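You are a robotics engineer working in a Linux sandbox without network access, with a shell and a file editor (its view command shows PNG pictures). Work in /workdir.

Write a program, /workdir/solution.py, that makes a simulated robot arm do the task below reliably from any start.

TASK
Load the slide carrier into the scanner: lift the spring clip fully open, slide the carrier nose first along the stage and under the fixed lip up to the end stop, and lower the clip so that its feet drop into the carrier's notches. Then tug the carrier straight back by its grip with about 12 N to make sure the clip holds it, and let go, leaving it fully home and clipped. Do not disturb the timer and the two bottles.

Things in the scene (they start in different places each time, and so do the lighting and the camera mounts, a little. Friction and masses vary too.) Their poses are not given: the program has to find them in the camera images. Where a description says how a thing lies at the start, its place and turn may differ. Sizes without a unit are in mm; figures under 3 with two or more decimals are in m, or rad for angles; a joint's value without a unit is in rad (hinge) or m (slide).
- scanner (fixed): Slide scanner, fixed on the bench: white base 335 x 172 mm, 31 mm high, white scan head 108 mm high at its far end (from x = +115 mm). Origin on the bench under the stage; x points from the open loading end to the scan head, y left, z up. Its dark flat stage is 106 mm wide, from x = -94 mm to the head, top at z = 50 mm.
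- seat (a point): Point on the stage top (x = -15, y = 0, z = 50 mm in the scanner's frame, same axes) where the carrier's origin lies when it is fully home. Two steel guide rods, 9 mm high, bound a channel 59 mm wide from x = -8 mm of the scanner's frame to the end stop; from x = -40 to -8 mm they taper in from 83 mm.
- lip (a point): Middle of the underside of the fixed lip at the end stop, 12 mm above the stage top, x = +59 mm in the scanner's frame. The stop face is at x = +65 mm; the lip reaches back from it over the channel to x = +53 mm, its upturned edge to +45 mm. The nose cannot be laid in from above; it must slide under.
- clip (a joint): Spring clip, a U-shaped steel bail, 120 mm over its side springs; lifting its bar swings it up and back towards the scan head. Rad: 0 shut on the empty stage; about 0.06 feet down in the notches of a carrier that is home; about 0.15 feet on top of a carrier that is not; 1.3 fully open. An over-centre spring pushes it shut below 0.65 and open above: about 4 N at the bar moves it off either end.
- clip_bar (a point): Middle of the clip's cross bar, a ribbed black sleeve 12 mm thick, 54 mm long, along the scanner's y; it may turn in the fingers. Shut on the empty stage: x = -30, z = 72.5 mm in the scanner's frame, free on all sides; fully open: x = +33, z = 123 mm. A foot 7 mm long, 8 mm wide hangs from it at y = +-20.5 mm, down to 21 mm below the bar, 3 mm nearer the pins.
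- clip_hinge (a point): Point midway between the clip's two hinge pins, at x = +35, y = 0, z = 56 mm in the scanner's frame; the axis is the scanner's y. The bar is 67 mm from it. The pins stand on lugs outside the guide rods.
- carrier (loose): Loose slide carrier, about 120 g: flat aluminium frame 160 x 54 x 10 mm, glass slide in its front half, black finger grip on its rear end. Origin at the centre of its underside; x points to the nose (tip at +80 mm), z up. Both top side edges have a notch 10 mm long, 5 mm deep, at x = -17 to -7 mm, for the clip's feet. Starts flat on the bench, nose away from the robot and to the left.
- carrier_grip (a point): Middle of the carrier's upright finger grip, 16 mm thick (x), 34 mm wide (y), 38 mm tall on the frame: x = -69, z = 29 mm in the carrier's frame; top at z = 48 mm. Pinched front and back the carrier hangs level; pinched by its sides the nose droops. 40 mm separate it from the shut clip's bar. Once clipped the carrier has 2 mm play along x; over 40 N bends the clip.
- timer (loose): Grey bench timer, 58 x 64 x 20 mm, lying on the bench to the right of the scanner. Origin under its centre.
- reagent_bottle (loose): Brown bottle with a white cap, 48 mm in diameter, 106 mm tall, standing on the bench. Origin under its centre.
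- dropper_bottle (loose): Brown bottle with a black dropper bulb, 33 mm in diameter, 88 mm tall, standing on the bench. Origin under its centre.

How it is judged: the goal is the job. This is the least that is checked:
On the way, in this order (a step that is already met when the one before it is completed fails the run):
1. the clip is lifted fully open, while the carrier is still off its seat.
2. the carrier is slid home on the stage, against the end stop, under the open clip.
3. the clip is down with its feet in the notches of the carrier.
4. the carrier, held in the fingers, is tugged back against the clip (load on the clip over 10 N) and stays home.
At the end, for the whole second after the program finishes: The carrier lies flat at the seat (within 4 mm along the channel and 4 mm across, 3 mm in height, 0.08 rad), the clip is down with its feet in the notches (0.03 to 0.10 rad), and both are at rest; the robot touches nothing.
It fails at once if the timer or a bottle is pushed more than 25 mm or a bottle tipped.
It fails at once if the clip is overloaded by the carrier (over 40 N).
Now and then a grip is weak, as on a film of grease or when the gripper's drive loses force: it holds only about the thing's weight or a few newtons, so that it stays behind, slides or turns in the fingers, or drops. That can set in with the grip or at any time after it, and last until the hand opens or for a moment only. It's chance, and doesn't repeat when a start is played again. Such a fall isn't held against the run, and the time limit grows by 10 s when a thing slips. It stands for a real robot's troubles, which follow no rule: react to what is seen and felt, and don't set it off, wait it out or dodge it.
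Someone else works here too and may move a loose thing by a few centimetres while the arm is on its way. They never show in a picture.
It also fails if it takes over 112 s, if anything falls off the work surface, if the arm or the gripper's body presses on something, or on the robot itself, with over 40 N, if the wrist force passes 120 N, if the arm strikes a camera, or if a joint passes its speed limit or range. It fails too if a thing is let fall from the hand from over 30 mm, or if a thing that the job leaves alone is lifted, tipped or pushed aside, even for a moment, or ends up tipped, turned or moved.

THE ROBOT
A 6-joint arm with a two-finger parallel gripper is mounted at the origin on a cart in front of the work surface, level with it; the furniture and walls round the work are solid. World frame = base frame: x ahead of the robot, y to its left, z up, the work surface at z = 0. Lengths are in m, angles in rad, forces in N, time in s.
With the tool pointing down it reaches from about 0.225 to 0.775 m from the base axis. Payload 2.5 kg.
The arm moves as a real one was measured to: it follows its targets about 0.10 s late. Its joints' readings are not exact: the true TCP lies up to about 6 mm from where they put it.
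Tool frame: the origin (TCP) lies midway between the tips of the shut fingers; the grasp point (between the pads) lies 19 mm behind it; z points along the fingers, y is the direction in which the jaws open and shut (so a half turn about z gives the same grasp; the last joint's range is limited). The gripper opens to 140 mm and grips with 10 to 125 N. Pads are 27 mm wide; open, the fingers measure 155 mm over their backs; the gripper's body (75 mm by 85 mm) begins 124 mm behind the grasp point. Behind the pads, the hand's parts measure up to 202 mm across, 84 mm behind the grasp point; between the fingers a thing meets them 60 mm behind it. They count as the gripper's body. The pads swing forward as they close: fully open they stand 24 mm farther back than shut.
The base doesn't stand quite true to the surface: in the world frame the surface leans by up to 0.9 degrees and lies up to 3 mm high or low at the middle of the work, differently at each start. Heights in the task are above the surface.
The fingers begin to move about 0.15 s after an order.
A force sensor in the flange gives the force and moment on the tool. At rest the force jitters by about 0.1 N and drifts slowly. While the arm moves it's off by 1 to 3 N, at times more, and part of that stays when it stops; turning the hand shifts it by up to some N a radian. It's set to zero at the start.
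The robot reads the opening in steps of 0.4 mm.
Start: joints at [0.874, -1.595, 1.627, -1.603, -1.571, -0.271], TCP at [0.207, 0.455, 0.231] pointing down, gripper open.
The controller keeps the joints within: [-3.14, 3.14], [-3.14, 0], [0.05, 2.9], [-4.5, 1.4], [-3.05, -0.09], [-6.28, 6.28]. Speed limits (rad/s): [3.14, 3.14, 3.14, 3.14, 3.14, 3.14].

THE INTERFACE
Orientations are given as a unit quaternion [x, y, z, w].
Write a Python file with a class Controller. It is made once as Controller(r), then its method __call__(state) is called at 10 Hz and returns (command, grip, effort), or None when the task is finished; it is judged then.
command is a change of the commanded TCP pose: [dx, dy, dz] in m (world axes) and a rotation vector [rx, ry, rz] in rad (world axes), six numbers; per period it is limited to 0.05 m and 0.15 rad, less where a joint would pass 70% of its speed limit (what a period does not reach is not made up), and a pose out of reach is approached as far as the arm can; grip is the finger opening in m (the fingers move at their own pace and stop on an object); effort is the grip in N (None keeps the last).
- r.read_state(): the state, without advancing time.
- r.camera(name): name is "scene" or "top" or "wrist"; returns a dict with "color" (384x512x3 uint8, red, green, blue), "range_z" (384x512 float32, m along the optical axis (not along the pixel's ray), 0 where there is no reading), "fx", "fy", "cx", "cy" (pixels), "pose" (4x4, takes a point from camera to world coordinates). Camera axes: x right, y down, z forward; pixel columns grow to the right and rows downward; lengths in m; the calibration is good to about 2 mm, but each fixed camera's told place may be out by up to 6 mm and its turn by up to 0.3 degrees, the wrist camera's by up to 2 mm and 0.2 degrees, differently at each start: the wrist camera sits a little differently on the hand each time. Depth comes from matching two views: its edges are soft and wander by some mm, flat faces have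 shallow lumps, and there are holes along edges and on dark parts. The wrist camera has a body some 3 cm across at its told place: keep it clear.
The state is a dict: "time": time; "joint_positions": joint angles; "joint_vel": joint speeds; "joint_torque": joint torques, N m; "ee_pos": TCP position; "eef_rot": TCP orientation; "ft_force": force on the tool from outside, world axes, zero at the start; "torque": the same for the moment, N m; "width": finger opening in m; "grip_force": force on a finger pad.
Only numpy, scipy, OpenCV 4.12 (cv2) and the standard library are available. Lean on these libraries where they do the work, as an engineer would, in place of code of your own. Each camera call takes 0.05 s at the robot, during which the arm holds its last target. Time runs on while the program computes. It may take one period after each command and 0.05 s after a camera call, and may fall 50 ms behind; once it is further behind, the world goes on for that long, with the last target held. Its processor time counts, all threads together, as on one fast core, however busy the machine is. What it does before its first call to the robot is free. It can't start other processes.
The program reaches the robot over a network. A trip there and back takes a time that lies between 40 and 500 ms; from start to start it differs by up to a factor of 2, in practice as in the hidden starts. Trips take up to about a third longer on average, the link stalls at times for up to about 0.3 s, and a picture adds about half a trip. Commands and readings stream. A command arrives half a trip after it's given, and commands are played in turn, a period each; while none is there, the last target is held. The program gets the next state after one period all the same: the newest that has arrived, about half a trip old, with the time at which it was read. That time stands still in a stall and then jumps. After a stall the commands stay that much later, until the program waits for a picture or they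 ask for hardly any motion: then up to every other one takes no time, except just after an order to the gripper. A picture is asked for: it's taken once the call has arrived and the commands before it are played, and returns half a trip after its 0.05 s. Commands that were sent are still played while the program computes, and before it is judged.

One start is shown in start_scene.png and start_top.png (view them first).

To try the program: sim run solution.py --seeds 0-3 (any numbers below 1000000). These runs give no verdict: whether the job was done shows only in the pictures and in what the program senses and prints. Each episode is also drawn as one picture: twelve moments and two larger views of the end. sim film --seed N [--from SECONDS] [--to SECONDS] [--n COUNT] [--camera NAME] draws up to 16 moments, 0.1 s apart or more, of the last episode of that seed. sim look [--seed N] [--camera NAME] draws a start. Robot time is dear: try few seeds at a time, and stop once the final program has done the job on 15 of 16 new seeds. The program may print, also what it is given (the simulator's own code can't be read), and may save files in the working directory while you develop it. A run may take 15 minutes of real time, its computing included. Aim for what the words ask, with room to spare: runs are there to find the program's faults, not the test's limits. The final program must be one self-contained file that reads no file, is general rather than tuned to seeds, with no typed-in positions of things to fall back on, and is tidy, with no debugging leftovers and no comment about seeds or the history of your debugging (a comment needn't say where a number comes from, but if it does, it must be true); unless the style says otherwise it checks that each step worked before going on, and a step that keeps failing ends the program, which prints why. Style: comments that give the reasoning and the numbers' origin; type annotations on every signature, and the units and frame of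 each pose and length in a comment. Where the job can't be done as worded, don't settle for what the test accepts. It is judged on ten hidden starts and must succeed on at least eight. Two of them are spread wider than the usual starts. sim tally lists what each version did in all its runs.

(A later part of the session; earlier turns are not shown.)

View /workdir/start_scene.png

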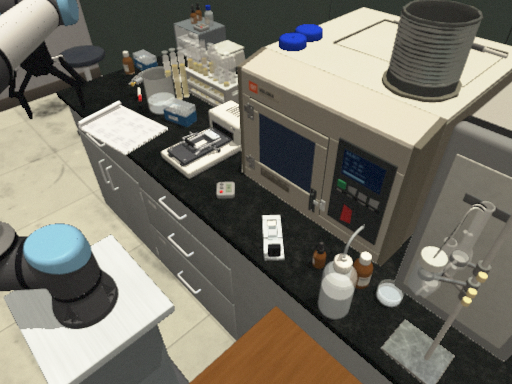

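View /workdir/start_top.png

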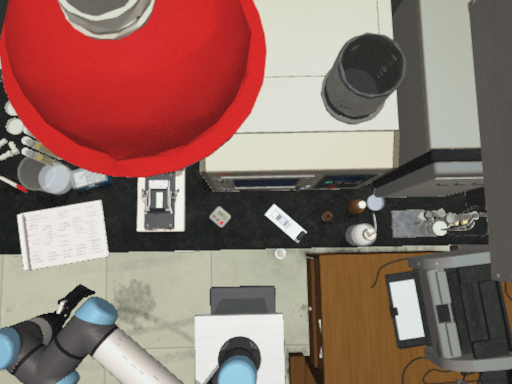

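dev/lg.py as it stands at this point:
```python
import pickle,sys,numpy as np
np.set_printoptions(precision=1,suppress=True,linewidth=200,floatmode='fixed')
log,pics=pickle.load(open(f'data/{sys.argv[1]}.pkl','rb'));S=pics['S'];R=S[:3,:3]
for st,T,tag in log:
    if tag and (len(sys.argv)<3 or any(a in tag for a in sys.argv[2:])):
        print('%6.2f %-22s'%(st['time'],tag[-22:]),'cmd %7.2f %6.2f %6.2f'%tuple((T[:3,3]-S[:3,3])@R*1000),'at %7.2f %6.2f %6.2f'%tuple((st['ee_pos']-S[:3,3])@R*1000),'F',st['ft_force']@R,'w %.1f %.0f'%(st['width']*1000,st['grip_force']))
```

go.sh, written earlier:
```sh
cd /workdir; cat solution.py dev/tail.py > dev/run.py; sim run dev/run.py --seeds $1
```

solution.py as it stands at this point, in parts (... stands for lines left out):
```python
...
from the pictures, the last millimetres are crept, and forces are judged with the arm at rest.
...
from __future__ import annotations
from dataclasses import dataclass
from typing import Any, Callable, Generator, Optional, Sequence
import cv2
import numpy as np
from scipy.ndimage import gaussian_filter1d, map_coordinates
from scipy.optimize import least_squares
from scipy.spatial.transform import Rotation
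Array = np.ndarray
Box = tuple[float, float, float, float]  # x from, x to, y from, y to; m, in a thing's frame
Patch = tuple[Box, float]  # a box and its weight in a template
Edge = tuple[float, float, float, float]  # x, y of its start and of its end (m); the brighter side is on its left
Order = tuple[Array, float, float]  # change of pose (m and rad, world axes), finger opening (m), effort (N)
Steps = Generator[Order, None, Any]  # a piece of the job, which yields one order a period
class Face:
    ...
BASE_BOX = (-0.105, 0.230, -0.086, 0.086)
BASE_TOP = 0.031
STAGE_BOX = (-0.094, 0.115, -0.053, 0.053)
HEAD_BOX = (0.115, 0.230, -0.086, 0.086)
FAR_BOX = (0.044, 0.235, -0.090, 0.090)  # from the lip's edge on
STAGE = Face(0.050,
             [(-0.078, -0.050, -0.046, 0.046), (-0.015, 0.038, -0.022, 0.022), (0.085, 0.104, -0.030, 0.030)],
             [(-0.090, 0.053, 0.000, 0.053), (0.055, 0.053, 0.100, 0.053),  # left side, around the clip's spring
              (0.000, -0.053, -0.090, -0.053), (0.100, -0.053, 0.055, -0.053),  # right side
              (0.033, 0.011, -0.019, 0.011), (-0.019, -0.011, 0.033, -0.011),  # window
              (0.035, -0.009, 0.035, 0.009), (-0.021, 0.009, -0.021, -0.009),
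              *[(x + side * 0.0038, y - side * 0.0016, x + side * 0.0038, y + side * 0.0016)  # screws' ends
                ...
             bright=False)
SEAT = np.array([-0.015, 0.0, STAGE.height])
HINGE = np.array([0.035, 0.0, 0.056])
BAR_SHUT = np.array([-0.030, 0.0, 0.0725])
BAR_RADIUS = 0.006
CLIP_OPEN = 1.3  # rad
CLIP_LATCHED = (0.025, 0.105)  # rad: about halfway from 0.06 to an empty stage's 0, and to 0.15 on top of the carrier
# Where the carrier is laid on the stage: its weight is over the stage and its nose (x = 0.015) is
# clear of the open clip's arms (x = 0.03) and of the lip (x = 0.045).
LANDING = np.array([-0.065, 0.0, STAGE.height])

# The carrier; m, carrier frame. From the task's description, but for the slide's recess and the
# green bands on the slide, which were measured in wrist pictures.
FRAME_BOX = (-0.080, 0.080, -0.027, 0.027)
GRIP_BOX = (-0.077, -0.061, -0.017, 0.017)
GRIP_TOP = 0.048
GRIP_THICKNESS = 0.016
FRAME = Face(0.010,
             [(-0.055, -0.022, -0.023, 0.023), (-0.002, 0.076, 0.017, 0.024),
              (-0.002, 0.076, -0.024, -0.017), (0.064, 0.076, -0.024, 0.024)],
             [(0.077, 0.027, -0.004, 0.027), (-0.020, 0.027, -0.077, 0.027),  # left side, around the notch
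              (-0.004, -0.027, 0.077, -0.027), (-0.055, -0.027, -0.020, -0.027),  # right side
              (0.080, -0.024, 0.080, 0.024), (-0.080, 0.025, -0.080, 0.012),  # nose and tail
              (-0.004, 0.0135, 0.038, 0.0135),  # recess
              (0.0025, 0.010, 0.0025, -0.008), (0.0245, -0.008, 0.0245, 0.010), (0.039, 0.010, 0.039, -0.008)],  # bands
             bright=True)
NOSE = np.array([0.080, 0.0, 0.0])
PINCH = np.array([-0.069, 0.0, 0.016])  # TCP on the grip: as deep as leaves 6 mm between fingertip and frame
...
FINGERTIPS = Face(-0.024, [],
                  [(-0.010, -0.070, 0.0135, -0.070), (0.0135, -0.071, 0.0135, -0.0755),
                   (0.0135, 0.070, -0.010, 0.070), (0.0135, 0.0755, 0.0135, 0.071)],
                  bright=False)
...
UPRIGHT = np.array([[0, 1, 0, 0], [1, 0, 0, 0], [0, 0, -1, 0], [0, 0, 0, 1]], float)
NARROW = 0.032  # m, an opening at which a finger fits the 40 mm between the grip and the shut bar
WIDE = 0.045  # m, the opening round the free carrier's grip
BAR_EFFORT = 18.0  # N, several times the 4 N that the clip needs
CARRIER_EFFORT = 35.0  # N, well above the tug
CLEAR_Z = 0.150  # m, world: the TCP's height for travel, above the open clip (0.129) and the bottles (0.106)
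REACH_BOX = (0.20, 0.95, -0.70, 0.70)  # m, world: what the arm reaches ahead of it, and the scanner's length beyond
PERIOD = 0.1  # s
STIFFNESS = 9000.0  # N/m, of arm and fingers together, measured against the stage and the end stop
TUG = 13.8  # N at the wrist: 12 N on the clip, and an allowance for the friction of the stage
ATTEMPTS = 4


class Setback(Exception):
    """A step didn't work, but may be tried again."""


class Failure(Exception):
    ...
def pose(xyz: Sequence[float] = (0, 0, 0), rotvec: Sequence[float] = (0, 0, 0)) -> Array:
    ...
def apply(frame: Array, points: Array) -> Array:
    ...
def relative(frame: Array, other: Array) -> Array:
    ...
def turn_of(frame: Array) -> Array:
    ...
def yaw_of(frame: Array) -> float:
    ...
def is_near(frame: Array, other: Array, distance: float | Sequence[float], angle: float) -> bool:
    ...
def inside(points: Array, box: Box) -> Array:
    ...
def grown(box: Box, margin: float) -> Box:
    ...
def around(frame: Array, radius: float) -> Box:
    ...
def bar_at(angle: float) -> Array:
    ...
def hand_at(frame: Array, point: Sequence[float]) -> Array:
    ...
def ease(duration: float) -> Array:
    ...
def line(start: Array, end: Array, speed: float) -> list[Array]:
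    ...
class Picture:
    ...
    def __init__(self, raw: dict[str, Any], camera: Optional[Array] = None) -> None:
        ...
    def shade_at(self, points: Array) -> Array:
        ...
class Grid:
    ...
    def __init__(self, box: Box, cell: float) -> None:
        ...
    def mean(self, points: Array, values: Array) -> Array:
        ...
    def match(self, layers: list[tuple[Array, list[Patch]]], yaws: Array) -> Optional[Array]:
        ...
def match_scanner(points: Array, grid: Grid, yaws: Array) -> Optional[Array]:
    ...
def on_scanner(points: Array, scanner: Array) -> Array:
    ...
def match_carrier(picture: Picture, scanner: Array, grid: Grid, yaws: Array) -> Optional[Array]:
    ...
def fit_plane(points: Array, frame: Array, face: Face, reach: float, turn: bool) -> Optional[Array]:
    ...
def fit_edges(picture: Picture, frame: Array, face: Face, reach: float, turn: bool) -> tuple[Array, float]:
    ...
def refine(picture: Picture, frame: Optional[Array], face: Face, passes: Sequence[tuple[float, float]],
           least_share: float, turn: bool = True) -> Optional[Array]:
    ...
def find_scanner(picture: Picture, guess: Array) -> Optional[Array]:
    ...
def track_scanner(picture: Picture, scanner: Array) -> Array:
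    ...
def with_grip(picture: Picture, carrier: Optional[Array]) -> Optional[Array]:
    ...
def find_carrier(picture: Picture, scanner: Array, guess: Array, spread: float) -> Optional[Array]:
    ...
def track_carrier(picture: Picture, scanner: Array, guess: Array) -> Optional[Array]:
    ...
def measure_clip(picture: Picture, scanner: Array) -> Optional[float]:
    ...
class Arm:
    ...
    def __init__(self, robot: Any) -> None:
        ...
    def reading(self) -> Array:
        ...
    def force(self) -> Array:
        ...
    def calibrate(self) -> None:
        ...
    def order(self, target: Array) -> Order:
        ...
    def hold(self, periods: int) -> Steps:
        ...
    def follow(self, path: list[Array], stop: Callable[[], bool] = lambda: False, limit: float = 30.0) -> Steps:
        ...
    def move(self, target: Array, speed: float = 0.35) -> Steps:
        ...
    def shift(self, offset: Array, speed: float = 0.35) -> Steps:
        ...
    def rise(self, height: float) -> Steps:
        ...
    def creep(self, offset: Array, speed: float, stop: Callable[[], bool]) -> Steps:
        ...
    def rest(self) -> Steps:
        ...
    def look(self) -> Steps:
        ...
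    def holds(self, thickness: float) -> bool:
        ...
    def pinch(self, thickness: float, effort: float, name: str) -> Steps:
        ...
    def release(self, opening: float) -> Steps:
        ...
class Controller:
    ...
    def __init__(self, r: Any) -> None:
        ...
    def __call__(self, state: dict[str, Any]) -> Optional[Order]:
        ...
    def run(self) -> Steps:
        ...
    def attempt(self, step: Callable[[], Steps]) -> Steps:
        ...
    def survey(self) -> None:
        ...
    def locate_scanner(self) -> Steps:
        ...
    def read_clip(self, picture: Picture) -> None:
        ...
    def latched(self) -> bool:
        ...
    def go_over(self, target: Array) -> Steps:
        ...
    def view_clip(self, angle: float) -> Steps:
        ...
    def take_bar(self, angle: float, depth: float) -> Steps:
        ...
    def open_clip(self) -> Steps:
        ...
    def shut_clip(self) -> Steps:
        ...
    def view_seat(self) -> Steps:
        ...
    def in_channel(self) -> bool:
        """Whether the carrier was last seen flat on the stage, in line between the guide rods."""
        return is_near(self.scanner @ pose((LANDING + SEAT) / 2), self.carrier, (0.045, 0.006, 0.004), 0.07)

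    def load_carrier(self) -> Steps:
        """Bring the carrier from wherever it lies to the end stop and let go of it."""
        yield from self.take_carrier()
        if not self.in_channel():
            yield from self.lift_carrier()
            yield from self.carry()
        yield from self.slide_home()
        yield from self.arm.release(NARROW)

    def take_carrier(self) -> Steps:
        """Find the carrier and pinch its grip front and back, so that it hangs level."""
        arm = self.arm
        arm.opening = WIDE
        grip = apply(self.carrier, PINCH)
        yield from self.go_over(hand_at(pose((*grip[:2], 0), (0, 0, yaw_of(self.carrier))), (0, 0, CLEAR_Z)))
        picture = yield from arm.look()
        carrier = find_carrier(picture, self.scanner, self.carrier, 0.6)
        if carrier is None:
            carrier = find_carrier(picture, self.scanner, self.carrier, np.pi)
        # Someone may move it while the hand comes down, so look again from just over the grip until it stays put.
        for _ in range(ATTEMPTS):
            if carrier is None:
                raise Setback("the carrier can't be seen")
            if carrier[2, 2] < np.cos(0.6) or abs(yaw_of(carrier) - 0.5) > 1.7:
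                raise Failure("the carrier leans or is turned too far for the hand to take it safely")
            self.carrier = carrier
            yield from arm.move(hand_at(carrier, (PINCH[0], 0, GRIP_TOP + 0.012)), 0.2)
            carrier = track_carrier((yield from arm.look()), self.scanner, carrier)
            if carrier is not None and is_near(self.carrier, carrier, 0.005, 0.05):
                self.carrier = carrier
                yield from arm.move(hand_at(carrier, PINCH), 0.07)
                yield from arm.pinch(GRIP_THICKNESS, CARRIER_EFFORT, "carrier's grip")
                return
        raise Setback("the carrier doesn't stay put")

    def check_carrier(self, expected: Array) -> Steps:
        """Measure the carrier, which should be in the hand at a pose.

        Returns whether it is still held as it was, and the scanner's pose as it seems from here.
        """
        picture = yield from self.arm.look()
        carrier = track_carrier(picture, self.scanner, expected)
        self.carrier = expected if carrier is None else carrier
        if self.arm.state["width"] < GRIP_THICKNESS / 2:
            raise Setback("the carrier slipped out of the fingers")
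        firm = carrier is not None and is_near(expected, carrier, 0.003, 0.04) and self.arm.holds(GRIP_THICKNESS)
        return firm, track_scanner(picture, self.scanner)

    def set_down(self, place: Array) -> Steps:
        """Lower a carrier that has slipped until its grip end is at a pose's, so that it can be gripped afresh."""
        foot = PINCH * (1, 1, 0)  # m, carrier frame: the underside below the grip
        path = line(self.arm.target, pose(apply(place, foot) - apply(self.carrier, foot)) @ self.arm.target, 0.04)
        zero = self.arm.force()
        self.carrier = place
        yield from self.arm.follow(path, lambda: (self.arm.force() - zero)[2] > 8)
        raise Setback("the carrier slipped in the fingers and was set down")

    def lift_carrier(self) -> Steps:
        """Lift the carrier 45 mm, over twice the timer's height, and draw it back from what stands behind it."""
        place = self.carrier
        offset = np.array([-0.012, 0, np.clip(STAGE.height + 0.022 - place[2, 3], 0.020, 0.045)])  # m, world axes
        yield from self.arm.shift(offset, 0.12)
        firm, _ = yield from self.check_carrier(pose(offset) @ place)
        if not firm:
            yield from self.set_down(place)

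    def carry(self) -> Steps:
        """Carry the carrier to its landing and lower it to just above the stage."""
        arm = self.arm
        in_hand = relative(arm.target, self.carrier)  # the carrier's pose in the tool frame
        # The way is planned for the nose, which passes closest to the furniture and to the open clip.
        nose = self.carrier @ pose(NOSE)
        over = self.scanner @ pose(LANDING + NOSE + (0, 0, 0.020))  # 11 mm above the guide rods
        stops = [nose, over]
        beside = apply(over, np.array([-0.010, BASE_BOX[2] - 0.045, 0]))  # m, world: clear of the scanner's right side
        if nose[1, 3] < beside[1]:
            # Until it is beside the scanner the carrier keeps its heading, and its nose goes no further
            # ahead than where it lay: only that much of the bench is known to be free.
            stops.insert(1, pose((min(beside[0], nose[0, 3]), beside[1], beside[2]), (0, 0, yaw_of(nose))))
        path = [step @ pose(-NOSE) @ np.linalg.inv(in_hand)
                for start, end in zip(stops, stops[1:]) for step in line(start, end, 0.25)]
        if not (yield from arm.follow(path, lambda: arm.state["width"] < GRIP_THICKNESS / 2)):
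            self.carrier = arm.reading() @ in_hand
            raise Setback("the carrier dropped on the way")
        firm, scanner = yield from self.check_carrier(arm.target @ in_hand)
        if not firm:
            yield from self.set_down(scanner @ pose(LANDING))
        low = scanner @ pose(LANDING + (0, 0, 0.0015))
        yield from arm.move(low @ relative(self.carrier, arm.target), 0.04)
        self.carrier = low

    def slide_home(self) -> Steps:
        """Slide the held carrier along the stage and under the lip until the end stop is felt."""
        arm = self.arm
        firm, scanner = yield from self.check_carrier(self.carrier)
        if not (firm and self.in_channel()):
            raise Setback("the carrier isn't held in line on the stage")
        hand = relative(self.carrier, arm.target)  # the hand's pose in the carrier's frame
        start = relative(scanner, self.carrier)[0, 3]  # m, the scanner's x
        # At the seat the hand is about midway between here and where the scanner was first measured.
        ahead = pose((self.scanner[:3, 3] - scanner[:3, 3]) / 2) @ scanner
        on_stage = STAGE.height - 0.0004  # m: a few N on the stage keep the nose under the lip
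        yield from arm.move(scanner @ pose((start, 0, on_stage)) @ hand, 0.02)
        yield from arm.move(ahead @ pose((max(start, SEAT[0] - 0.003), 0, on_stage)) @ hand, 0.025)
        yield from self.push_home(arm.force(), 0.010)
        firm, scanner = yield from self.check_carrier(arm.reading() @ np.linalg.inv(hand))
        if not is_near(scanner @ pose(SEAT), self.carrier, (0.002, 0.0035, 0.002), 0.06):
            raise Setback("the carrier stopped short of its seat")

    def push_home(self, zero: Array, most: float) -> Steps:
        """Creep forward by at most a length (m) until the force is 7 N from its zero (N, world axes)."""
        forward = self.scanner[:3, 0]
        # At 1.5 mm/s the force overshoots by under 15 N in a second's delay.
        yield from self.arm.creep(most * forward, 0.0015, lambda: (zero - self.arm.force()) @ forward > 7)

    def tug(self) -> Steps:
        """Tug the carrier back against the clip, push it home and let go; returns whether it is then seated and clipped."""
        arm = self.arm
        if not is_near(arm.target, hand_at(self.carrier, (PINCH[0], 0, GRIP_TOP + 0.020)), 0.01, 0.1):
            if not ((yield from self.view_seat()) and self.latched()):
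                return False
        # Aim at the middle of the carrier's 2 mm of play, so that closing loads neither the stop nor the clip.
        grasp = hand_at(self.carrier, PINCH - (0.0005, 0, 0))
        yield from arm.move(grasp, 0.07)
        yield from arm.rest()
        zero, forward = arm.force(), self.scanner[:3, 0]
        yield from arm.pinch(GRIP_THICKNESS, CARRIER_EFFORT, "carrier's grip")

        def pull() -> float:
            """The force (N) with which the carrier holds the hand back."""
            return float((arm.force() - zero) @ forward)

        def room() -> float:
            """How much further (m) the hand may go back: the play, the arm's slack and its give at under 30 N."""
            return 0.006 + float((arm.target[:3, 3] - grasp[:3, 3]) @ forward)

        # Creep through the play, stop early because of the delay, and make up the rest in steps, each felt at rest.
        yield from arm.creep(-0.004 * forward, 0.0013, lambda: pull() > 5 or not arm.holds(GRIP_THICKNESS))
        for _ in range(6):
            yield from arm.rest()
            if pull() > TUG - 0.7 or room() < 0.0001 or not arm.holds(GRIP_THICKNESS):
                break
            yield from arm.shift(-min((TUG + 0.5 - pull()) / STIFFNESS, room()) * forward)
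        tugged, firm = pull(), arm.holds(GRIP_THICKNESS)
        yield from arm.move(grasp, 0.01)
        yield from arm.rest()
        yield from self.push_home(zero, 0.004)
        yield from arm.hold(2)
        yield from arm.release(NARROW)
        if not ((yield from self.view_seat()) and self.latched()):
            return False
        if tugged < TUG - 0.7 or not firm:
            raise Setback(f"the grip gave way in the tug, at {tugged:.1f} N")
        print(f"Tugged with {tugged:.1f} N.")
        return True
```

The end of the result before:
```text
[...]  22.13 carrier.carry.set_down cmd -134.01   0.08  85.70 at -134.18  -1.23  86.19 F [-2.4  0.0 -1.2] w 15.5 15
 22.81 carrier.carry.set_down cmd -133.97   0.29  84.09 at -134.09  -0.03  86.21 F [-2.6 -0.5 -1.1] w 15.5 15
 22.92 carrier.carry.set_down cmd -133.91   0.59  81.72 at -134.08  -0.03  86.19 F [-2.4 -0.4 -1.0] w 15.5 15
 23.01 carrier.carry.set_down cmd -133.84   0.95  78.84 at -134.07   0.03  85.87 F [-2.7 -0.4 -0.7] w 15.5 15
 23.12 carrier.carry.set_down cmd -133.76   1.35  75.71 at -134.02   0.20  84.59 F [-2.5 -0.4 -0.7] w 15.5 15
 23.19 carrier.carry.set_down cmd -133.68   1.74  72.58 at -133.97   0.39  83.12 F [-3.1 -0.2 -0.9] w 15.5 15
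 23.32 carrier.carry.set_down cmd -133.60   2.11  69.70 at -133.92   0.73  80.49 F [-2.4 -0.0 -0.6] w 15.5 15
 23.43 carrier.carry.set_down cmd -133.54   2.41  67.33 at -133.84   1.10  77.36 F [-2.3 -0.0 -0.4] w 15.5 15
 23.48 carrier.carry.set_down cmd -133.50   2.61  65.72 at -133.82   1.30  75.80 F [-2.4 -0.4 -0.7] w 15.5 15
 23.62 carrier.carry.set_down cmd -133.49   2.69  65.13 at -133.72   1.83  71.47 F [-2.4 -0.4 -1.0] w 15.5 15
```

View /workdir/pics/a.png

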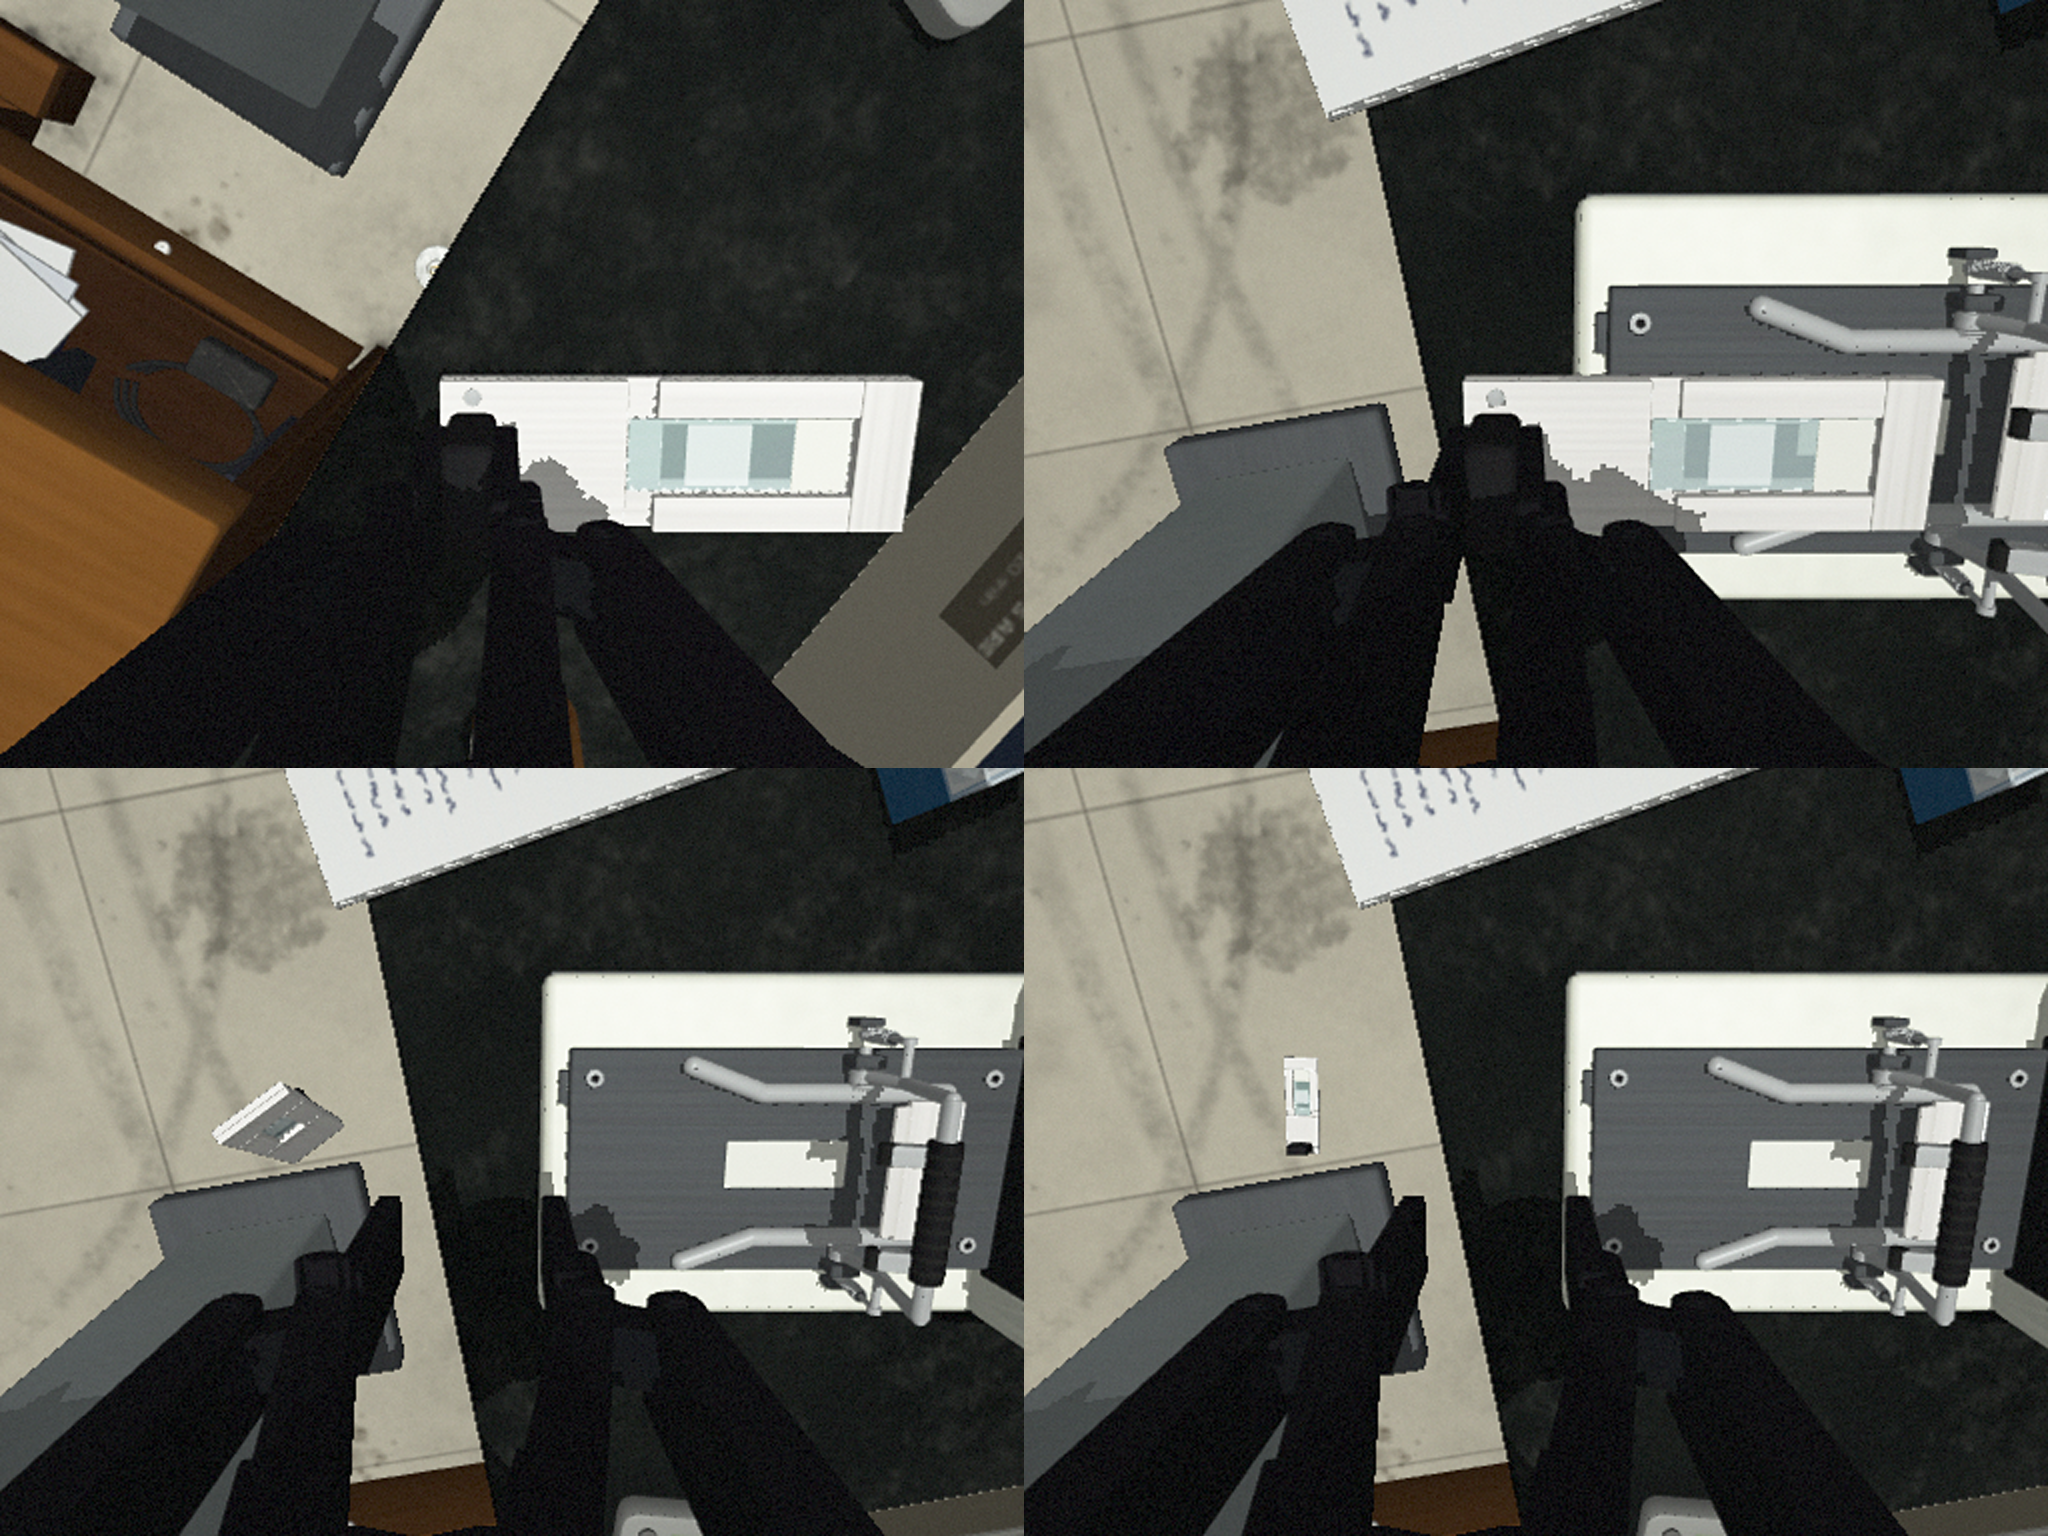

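```bash
cd /workdir; cat > dev/t8.py <<'E'
import pickle,numpy as np
from scipy.spatial.transform import Rotation as R
np.set_printoptions(precision=3,suppress=True)
for r in('r546_320','r547_313','r531_310'):
    log,pics=pickle.load(open(f'data/{r}.pkl','rb'))
    k=[k for k in pics if k.isdigit() and 'lift' in pics[k]['tag']][0]
    a,b=pics[str(int(k)-1)]['st'],pics[k]['st'];M=R.from_quat(b['eef_rot']).as_matrix()
    print((b['ft_force']-a['ft_force'])@M,(b['torque']-a['torque'])@M)
E
python3 dev/t8.py; python3 dev/lg.py r531_310 tug | awk 'NR%2==0';  python3 dev/lg.py r531_310 slide_home | awk 'NR%4==0'; sim film --seed 0 --from 23.4 --to 26.2 --n 8 --camera wrist
```

```text
[-0.017  0.301  1.491] [0.032 0.004 0.002]
[-0.163  0.234  1.966] [ 0.027 -0.018  0.007]
[-0.166 -0.39   2.116] [0.066 0.016 0.008]
 39.36 tug.move               cmd  -83.98   0.09 114.66 at  -83.99   0.01 118.00 F [ 0.6  0.5 -0.2] w 32.1 0
 39.53 tug.move               cmd  -83.93   0.34 106.17 at  -83.96   0.02 117.64 F [ 0.7  0.8 -0.2] w 32.1 0
 39.75 tug.move               cmd  -83.87   0.66  94.82 at  -83.91   0.17 113.25 F [0.4 0.6 0.4] w 32.1 0
 39.96 tug.move               cmd  -83.80   1.00  82.90 at  -83.87   0.42 104.17 F [-0.4  0.6  1.4] w 32.1 0
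 40.15 tug.move               cmd  -83.74   1.28  72.70 at  -83.83   0.72  93.14 F [ 0.5 -0.2  0.4] w 32.1 0
 40.36 tug.move               cmd  -83.71   1.46  66.50 at  -83.79   1.03  81.41 F [0.1 0.7 0.0] w 32.1 0
 40.55 tug.rest               cmd  -83.70   1.49  65.62 at  -83.72   1.32  72.11 F [0.1 0.7 0.3] w 32.1 0
 40.75 tug.rest               cmd  -83.70   1.49  65.62 at  -83.76   1.42  66.48 F [0.0 0.4 0.5] w 32.1 0
 41.26 tug.pinch              cmd  -83.70   1.49  65.62 at  -83.69   1.48  65.63 F [0.2 0.6 0.4] w 32.1 0
 41.46 tug.pinch              cmd  -83.70   1.49  65.62 at  -83.68   1.49  65.63 F [0.2 0.7 0.1] w 32.1 0
 41.67 tug.pinch              cmd  -83.70   1.49  65.62 at  -83.66   1.49  65.75 F [-1.4 -0.7  0.3] w 14.7 34
 41.88 tug.creep              cmd  -83.96   1.49  65.62 at  -83.67   1.51  65.76 F [-0.7  0.2  2.9] w 14.7 35
 42.07 tug.creep              cmd  -84.22   1.49  65.62 at  -83.69   1.51  65.76 F [-0.2  0.4  2.2] w 14.7 35
 42.25 tug.creep              cmd  -84.48   1.49  65.62 at  -83.75   1.52  65.75 F [1.7 0.7 0.7] w 14.7 35
 42.46 tug.creep              cmd  -84.74   1.49  65.62 at  -83.82   1.49  65.76 F [ 3.6  1.0 -0.3] w 14.7 35
 42.66 tug.creep              cmd  -84.99   1.49  65.62 at  -84.03   1.46  65.75 F [ 4.0  0.6 -0.5] w 14.7 35
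 42.85 tug.creep              cmd  -85.25   1.49  65.62 at  -84.27   1.44  65.75 F [ 3.7  0.6 -0.6] w 14.7 35
 43.06 tug.creep              cmd  -85.51   1.49  65.62 at  -84.53   1.45  65.76 F [ 4.0  0.6 -0.5] w 14.7 35
 43.26 tug.creep              cmd  -85.77   1.49  65.62 at  -84.79   1.44  65.76 F [ 4.1  0.5 -0.8] w 14.7 35
 43.48 tug.creep              cmd  -86.03   1.49  65.62 at  -85.07   1.44  65.75 F [ 4.6  0.7 -1.0] w 14.7 35
 43.67 tug.rest               cmd  -86.03   1.49  65.62 at  -85.17   1.44  65.76 F [ 6.3  1.0 -2.3] w 14.7 34
 43.80 tug.shift.move         cmd  -86.41   1.49  65.62 at  -85.23   1.43  65.76 F [ 7.2  1.4 -3.1] w 14.7 34
 44.48 tug.rest               cmd  -86.79   1.49  65.62 at  -85.24   1.42  65.76 F [ 7.6  1.4 -3.2] w 14.7 34
 44.68 tug.rest               cmd  -86.79   1.49  65.62 at  -85.46   1.42  65.82 F [11.5  2.0 -5.4] w 14.7 34
 45.19 tug.shift.move         cmd  -87.08   1.49  65.62 at  -85.50   1.41  65.85 F [11.6  2.0 -5.4] w 14.7 34
 45.40 tug.rest               cmd  -87.08   1.49  65.62 at  -85.52   1.41  65.88 F [12.2  2.2 -5.6] w 14.7 34
 45.60 tug.move               cmd  -86.89   1.49  65.62 at  -85.57   1.40  65.95 F [13.1  2.0 -5.7] w 14.7 34
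 46.10 tug.move               cmd  -85.75   1.49  65.62 at  -85.57   1.41  65.94 F [12.9  2.3 -5.6] w 14.7 34
 46.31 tug.move               cmd  -84.37   1.49  65.62 at  -85.37   1.37  65.84 F [10.4  1.8 -5.4] w 14.7 34
 46.50 tug.move               cmd  -83.70   1.49  65.62 at  -85.02   1.43  65.76 F [2.6 0.6 1.0] w 14.7 35
 46.69 tug.rest               cmd  -83.70   1.49  65.62 at  -84.62   1.52  65.74 F [-5.2 -0.6  5.7] w 14.7 36
 46.89 tug.push_home.creep    cmd  -83.56   1.49  65.62 at  -84.10   1.59  65.76 F [-5.1 -0.3  5.5] w 14.7 36
 47.44 tug.push_home.creep    cmd  -83.26   1.49  65.62 at  -84.11   1.59  65.75 F [-5.5 -0.4  5.7] w 14.7 36
 47.65 tug.push_home.creep    cmd  -82.96   1.49  65.62 at  -83.87   1.62  65.77 F [-5.4 -0.1  5.7] w 14.7 36
 47.84 tug.push_home.creep    cmd  -82.67   1.49  65.62 at  -83.59   1.63  65.77 F [-5.3 -0.2  5.3] w 14.7 36
 48.03 tug                    cmd  -82.52   1.49  65.62 at  -83.50   1.64  65.76 F [-7.8 -0.5  7.2] w 14.7 36
 48.23 tug.release            cmd  -82.52   1.49  65.62 at  -83.43   1.65  65.77 F [-10.3  -1.1   9.1] w 14.7 36
 48.44 tug.release            cmd  -82.52   1.49  65.62 at  -83.42   1.65  65.75 F [-10.6  -1.3   9.3] w 14.7 36
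 48.64 o_over.rise.shift.move cmd  -82.54   1.52  68.52 at  -82.65   1.55  65.70 F [ 0.1  0.6 -0.1] w 30.2 0
 48.83 o_over.rise.shift.move cmd  -82.69   1.72  86.23 at  -82.52   1.49  65.63 F [ 0.0  0.5 -0.2] w 32.1 0
 49.04 o_over.rise.shift.move cmd  -82.86   1.95 107.60 at  -82.70   1.46  70.98 F [-0.0  0.8 -1.0] w 32.1 0
 49.23 o_over.rise.shift.move cmd  -82.95   2.07 117.99 at  -82.71   1.74  88.46 F [ 0.2  0.5 -0.4] w 32.1 0
 49.44 view_seat.go_over.move cmd  -83.73   0.54 118.00 at  -82.76   2.05 109.46 F [ 0.8  0.4 -0.8] w 32.1 0
 49.62 ug.view_seat.look.rest cmd  -84.00  -0.00 118.00 at  -82.86   2.04 117.53 F [ 0.3  0.9 -0.0] w 32.1 0
 49.84 ug.view_seat.look.rest cmd  -84.00  -0.00 118.00 at  -83.77   0.44 118.01 F [ 0.2  1.0 -0.2] w 32.1 0
 22.51 arrier.slide_home.move cmd -133.84   1.91  66.51 at -133.96   1.87  66.92 F [ 0.0 -0.0 -0.8] w 14.7 35
 23.29 arrier.slide_home.move cmd -133.25   1.80  65.15 at -133.92   1.84  65.99 F [-0.1  0.2 -0.5] w 14.7 35
 23.69 arrier.slide_home.move cmd -128.98   1.72  65.17 at -132.87   1.86  65.26 F [-0.9  0.3  2.2] w 14.7 35
 24.07 arrier.slide_home.move cmd -121.70   1.58  65.20 at -128.60   1.80  65.31 F [-0.7  0.3  2.3] w 14.7 35
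 24.48 arrier.slide_home.move cmd -112.77   1.41  65.24 at -121.33   1.67  65.38 F [-1.0  0.3  3.0] w 14.7 35
 24.88 arrier.slide_home.move cmd -103.50   1.24  65.28 at -112.22   1.52  65.47 F [-1.3  0.8  3.7] w 14.7 36
 25.28 arrier.slide_home.move cmd  -95.23   1.08  65.32 at -103.65   1.39  65.56 F [-1.5  0.4  4.2] w 14.7 36
 25.69 arrier.slide_home.move cmd  -89.29   0.96  65.34 at  -96.34   1.27  65.64 F [-1.6  0.2  5.3] w 14.7 36
 26.09 arrier.slide_home.move cmd  -87.01   0.92  65.35 at  -89.94   1.16  65.70 F [-1.6  0.1  5.6] w 14.7 36
 26.37 e_home.push_home.creep cmd  -86.41   0.92  65.35 at  -87.46   1.12  65.74 F [-2.0  0.2  5.1] w 14.7 36
 26.89 e_home.push_home.creep cmd  -85.82   0.92  65.35 at  -86.32   1.11  65.73 F [-2.0 -0.1  5.7] w 14.7 36
 27.27 e_home.push_home.creep cmd  -85.22   0.92  65.35 at  -85.75   1.11  65.73 F [-2.1  0.0  5.6] w 14.7 36
 27.69 e_home.push_home.creep cmd  -84.62   0.92  65.35 at  -85.11   1.12  65.74 F [-2.0  0.1  5.8] w 14.7 36
 28.09 e_home.push_home.creep cmd  -84.03   0.92  65.35 at  -84.52   1.12  65.74 F [-1.9  0.5  5.6] w 14.7 36
 28.48 e_home.push_home.creep cmd  -83.43   0.92  65.35 at  -83.93   1.13  65.75 F [-1.8  0.5  6.0] w 14.7 36
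 28.88 e_home.push_home.creep cmd  -82.83   0.92  65.35 at  -83.63   1.13  65.75 F [-5.4 -0.4  8.8] w 14.7 36
 29.29 heck_carrier.look.rest cmd  -82.53   0.92  65.35 at  -83.50   1.14  65.74 F [-10.5  -1.9  12.7] w 14.7 37
picture: /workdir/pics/part_0_0.png
```

View /workdir/pics/part_0_0.png

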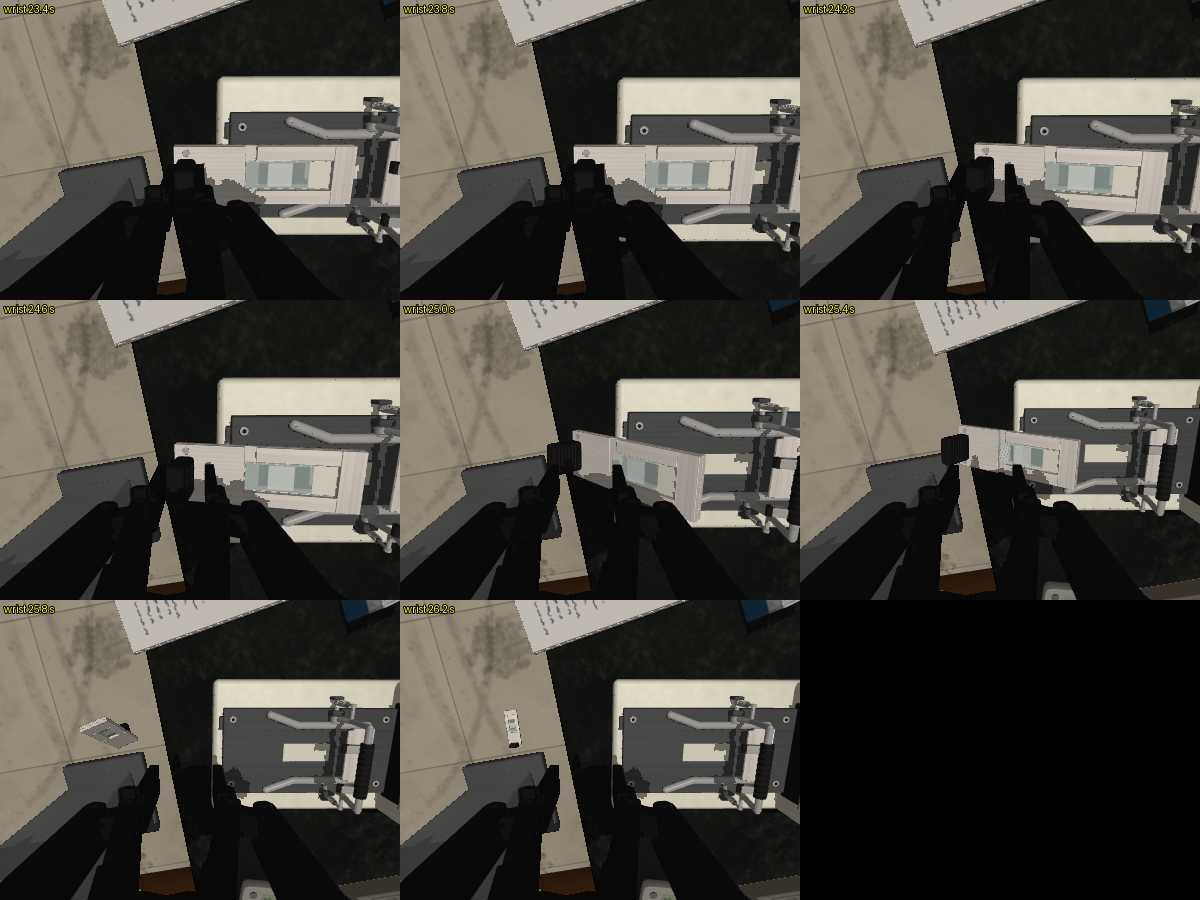

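```bash
cd /workdir; python3 - <<'E'
s=open('solution.py').read()
def rep(a,b):
    global s
    assert s.count(a)==1,a
    s=s.replace(a,b)
rep('''# Where the carrier is laid on the stage: its weight is over the stage and its nose (x = 0.015) is
# clear of the open clip's arms (x = 0.03) and of the lip (x = 0.045).
LANDING = np.array([-0.065, 0.0, STAGE.height])
''','''# Where the carrier is laid on the stage. Its nose is 7 mm short of the lip, and it lies safely if it
# has to be let go: its weight, about 35 mm behind its origin by the wrist's moment, is over the stage.
LANDING = np.array([-0.042, 0.0, STAGE.height])
''')
rep("STIFFNESS = 9000.0  # N/m, of arm and fingers together, measured against the stage and the end stop","STIFFNESS = 7000.0  # N/m, of arm and fingers together: 5500 was measured against the clip, 9000 against the end stop")
rep("TUG = 13.8  # N at the wrist: 12 N on the clip, and an allowance for the friction of the stage","# N at the wrist. Sliding the clipped carrier was measured to take about 4 N, part of it on the stage,\n# so this leaves about 12 N on the clip.\nTUG = 14.2")
rep("if pull() > TUG - 0.7 or","if pull() > TUG or")
rep("(TUG + 0.5 - pull())","(TUG + 1.0 - pull())")
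rep("if tugged < TUG - 0.7 or","if tugged < TUG or")
rep("ATTEMPTS = 4","ATTEMPTS = 5")
rep("(LANDING + SEAT) / 2), self.carrier, (0.045, 0.006, 0.004), 0.07)","(LANDING + SEAT) / 2), self.carrier, (0.025, 0.006, 0.004), 0.07)")
rep('''        grip = apply(self.carrier, PINCH)
''','''        grip = apply(self.carrier, PINCH)
        # The hand leaves the scanner by its loading end, since furniture stands beside its far part.
        exit_pose = hand_at(self.scanner, (BASE_BOX[0] - 0.030, 0, CLEAR_Z))
        if arm.target[0, 3] > exit_pose[0, 3] + 0.03 and np.linalg.norm(arm.target[:2, 3] - grip[:2]) > 0.15:
            yield from self.go_over(exit_pose)
''')
rep('''        firm = carrier is not None and is_near(expected, carrier, 0.003, 0.04) and self.arm.holds(GRIP_THICKNESS)
        return firm, track''','''        return carrier is not None and is_near(expected, carrier, 0.003, 0.04), track''')
rep("Returns whether it is still held as it was,","Returns whether it has kept its place in the fingers,")
a=s.index("    def lift_carrier");b=s.index("    def tug(")
s=s[:a]+'''    def lift_carrier(self) -> Steps:
        """Lift the carrier, off the bench by over twice the timer's height, and draw it back from what is ahead of it."""
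        place = self.carrier
        offset = np.array([-0.012, 0, np.clip(STAGE.height + 0.022 - place[2, 3], 0.020, 0.045)])  # m, world axes
        yield from self.arm.shift(offset, 0.12)
        kept, _ = yield from self.check_carrier(pose(offset) @ place)
        if not (kept and self.arm.holds(GRIP_THICKNESS)):
            yield from self.set_down(place)

    def way_to_landing(self) -> list[Array]:
        """The carrier's poses, one a period, from where it is held to 20 mm over its landing, 11 mm above the rods."""
        # The way is planned for the nose, which passes closest to the furniture and to the open clip.
        nose = self.carrier @ pose(NOSE)
        over = self.scanner @ pose(LANDING + NOSE + (0, 0, 0.020))
        behind = over @ pose((-0.025, 0, 0))  # the nose at x = 0.013, where it can swing past the clip's arms at 0.03
        stops = [nose, behind, over]
        beside = apply(behind, np.array([-0.008, BASE_BOX[2] - 0.045, 0]))  # m, world: clear of the scanner's right side
        if nose[1, 3] < beside[1]:
            # Until it is beside the scanner the carrier keeps its heading, and its nose goes no further
            # ahead than where it was lifted: only that much of the bench is known to be free.
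            stops.insert(1, pose((min(beside[0], nose[0, 3]), beside[1], beside[2]), (0, 0, yaw_of(nose))))
        return [step @ pose(-NOSE) for start, end in zip(stops, stops[1:]) for step in line(start, end, 0.25)]

    def carry(self, place: Array) -> Steps:
        """Carry the carrier, lifted from a pose, to its landing and lower it to just above the stage."""
        arm = self.arm
        hand = relative(self.carrier, arm.target)  # the hand's pose in the carrier's frame
        path = [step @ hand for step in self.way_to_landing()]
        try:
            arrived = yield from arm.follow(path, lambda: arm.state["width"] < GRIP_THICKNESS / 2)
        except Setback:  # the way is blocked: don't let go in mid-air, take it back to where it lay
            reached = int(np.argmin([np.linalg.norm(step[:3, 3] - arm.target[:3, 3]) for step in path]))
            yield from arm.follow(path[reached::-1], limit=np.inf)
            return (yield from self.set_down(place))
        if not arrived:
            self.carrier = arm.reading() @ np.linalg.inv(hand)
            raise Setback("the carrier dropped on the way")
        kept, scanner = yield from self.check_carrier(arm.target @ np.linalg.inv(hand))
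        if not kept:
            yield from self.set_down(scanner @ pose(LANDING))
        low = scanner @ pose(LANDING + (0, 0, 0.0015))
        yield from arm.move(low @ relative(self.carrier, arm.target), 0.04)
        self.carrier = low

    def slide_home(self) -> Steps:
        """Slide the held carrier along the stage and under the lip until the end stop is felt."""
        arm = self.arm
        kept, scanner = yield from self.check_carrier(self.carrier)
        if not (kept and self.in_channel()):
            raise Setback("the carrier isn't held in line on the stage")
        hand = relative(self.carrier, arm.target)  # the hand's pose in the carrier's frame
        start = relative(scanner, self.carrier)[0, 3]  # m, the scanner's x
        # From the landing, the hand goes a third of the way to where the scanner was first measured,
        # so a third of the scanner's seeming shift between the two is added.
        ahead = pose((self.scanner[:3, 3] - scanner[:3, 3]) / 3) @ scanner
        on_stage = STAGE.height - 0.0003  # m: a few N on the stage keep the nose under the lip
        yield from arm.move(scanner @ pose((start, 0, on_stage)) @ hand, 0.02)
        yield from arm.move(ahead @ pose((max(start, SEAT[0] - 0.002), 0, on_stage)) @ hand, 0.018)
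        yield from self.push_home(arm.force(), 7.0, 0.008)
        _, scanner = yield from self.check_carrier(arm.reading() @ np.linalg.inv(hand))
        if not is_near(scanner @ pose(SEAT), self.carrier, (0.0025, 0.0035, 0.002), 0.06):
            raise Setback("the carrier stopped short of its seat")

    def push_home(self, zero: Array, push: float, most: float) -> Steps:
        """Creep forward by at most a length (m) until the force differs by a push (N) from its zero (N, world axes)."""
        forward = self.scanner[:3, 0]
        # At 1.5 mm/s the force overshoots by under 15 N in a second's delay.
        yield from self.arm.creep(most * forward, 0.0015, lambda: (zero - self.arm.force()) @ forward > push)

'''+s[b:]
rep('''            yield from self.lift_carrier()
            yield from self.carry()
''','''            place = self.carrier
            yield from self.lift_carrier()
            yield from self.carry(place)
''')
rep('''        yield from self.push_home(zero, 0.004)
''','''        yield from self.push_home(zero, 10.0, 0.004)  # about twice what sliding it forward under the clip takes
''')
rep('''"the carrier slipped in the fingers and was set down"''','''"the carrier couldn't be carried safely and was set down"''')
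rep("Lower a carrier that has slipped until its grip end is at a pose's, so that it can be gripped afresh.","Lower the carrier until its grip end is where it would be at a pose, so that it can be gripped afresh.")
open('solution.py','w').write(s)
E
sh dev/go.sh 3-8
```

```text
seed 3: ran (51.97 s, 1.38 s of it while the program computed)
  peaks (forces smoothed over 0.04 s; joint_speed as a share of its limit): {'wrist_N': 17.46, 'joint_speed': 0.47}; upsets: ['carrier was moved 25 mm at 13.9 s']
  printed:
    Tugged with 14.6 N.
    Done: the carrier is home and clipped, and it held the tug.
    log r581_312 yaw 0.05 corr [-0.6  0.4  0.1] lag 0.48
    end [-2.2  0.   0.1] [0.001 0.001 0.003] clip [-0.005, 1.3, 0.055, 0.06]
    {'locate_scanner': 3, 'open_clip': 14, 'take_carrier': 4, 'lift_carrier': 5, 'carry': 2, 'slide_home': 17, 'release': 17, 'shut_clip': 8, 'tug': 22, '': 0}
seed 4: ran (53.27 s, 1.36 s of it while the program computed)
  peaks (forces smoothed over 0.04 s; joint_speed as a share of its limit): {'wrist_N': 18.44, 'joint_speed': 0.48}
  printed:
    Tugged with 14.5 N.
    Done: the carrier is home and clipped, and it held the tug.
    log r528_246 yaw -0.13 corr [-0.8  1.7  0.4] lag 0.30
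    end [-1.3  0.5  0. ] [-0.     0.     0.008] clip [-0.005, 1.305, 0.055, 0.055]
    {'locate_scanner': 2, 'open_clip': 16, 'take_carrier': 5, 'lift_carrier': 5, 'carry': 4, 'slide_home': 19, 'release': 11, 'shut_clip': 10, 'tug': 18, '': 0}
seed 5: ran (54.01 s, 1.51 s of it while the program computed)
  peaks (forces smoothed over 0.04 s; joint_speed as a share of its limit): {'wrist_N': 18.2, 'joint_speed': 0.48}
  printed:
    Tugged with 14.7 N.
    Done: the carrier is home and clipped, and it held the tug.
    log r565_305 yaw -0.06 corr [-1.2  2.1  0.5] lag 0.34
    end [-1.6  0.4 -0. ] [ 0.002 -0.    -0.003] clip [-0.005, 1.305, 0.06, 0.055]
    {'locate_scanner': 3, 'open_clip': 15, 'take_carrier': 3, 'lift_carrier': 5, 'carry': 3, 'slide_home': 16, 'release': 0, 'shut_clip': 9, 'tug': 19, '': 0}
seed 6: ran (56.54 s, 1.25 s of it while the program computed)
  peaks (forces smoothed over 0.04 s; joint_speed as a share of its limit): {'wrist_N': 17.29, 'joint_speed': 0.5}
  printed:
    Tugged with 14.4 N.
    Done: the carrier is home and clipped, and it held the tug.
    log r498_249 yaw -0.02 corr [-1.1  0.1  0. ] lag 0.37
    end [-0.8  0.6 -0. ] [ 0.003  0.001 -0.001] clip [-0.005, 1.3, 0.055, 0.05]
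    {'locate_scanner': 3, 'open_clip': 14, 'take_carrier': 5, 'lift_carrier': 4, 'carry': 5, 'slide_home': 16, 'release': 18, 'shut_clip': 8, 'tug': 15, '': 0}
seed 7: ran (54.31 s, 1.22 s of it while the program computed)
  peaks (forces smoothed over 0.04 s; joint_speed as a share of its limit): {'wrist_N': 19.18, 'joint_speed': 0.43}
  printed:
    Tugged with 14.7 N.
    Done: the carrier is home and clipped, and it held the tug.
    log r582_250 yaw -0.08 corr [-0.2  0.4  0.1] lag 0.37
    end [-1.4  0.7 -0. ] [0.003 0.001 0.002] clip [-0.005, 1.305, 0.055, 0.055]
    {'locate_scanner': 2, 'open_clip': 13, 'take_carrier': 5, 'lift_carrier': 4, 'carry': 5, 'slide_home': 16, 'release': 0, 'shut_clip': 9, 'tug': 19, '': 0}
seed 8: ran (55.01 s, 1.32 s of it while the program computed)
  peaks (forces smoothed over 0.04 s; joint_speed as a share of its limit): {'wrist_N': 19.34, 'joint_speed': 0.47}; upsets: ['carrier was moved 16 mm at 14.9 s']
  printed:
    Tugged with 14.8 N.
    Done: the carrier is home and clipped, and it held the tug.
    log r593_281 yaw 0.12 corr [-0.1  0.1  0. ] lag 0.38
    end [-0.8  0.3 -0.1] [-0.001  0.     0.006] clip [-0.005, 1.29, 0.055, 0.05]
    {'locate_scanner': 4, 'open_clip': 11, 'take_carrier': 5, 'lift_carrier': 4, 'carry': 5, 'slide_home': 15, 'release': 15, 'shut_clip': 9, 'tug': 20, '': 0}
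seed 3 drawn, picture: /workdir/pics/film_20_3.png
seed 4 drawn, picture: /workdir/pics/film_20_4.png
seed 5 drawn, picture: /workdir/pics/film_20_5.png
seed 6 drawn, picture: /workdir/pics/film_20_6.png
seed 7 drawn, picture: /workdir/pics/film_20_7.png
seed 8 drawn, picture: /workdir/pics/film_20_8.png
6 run
```

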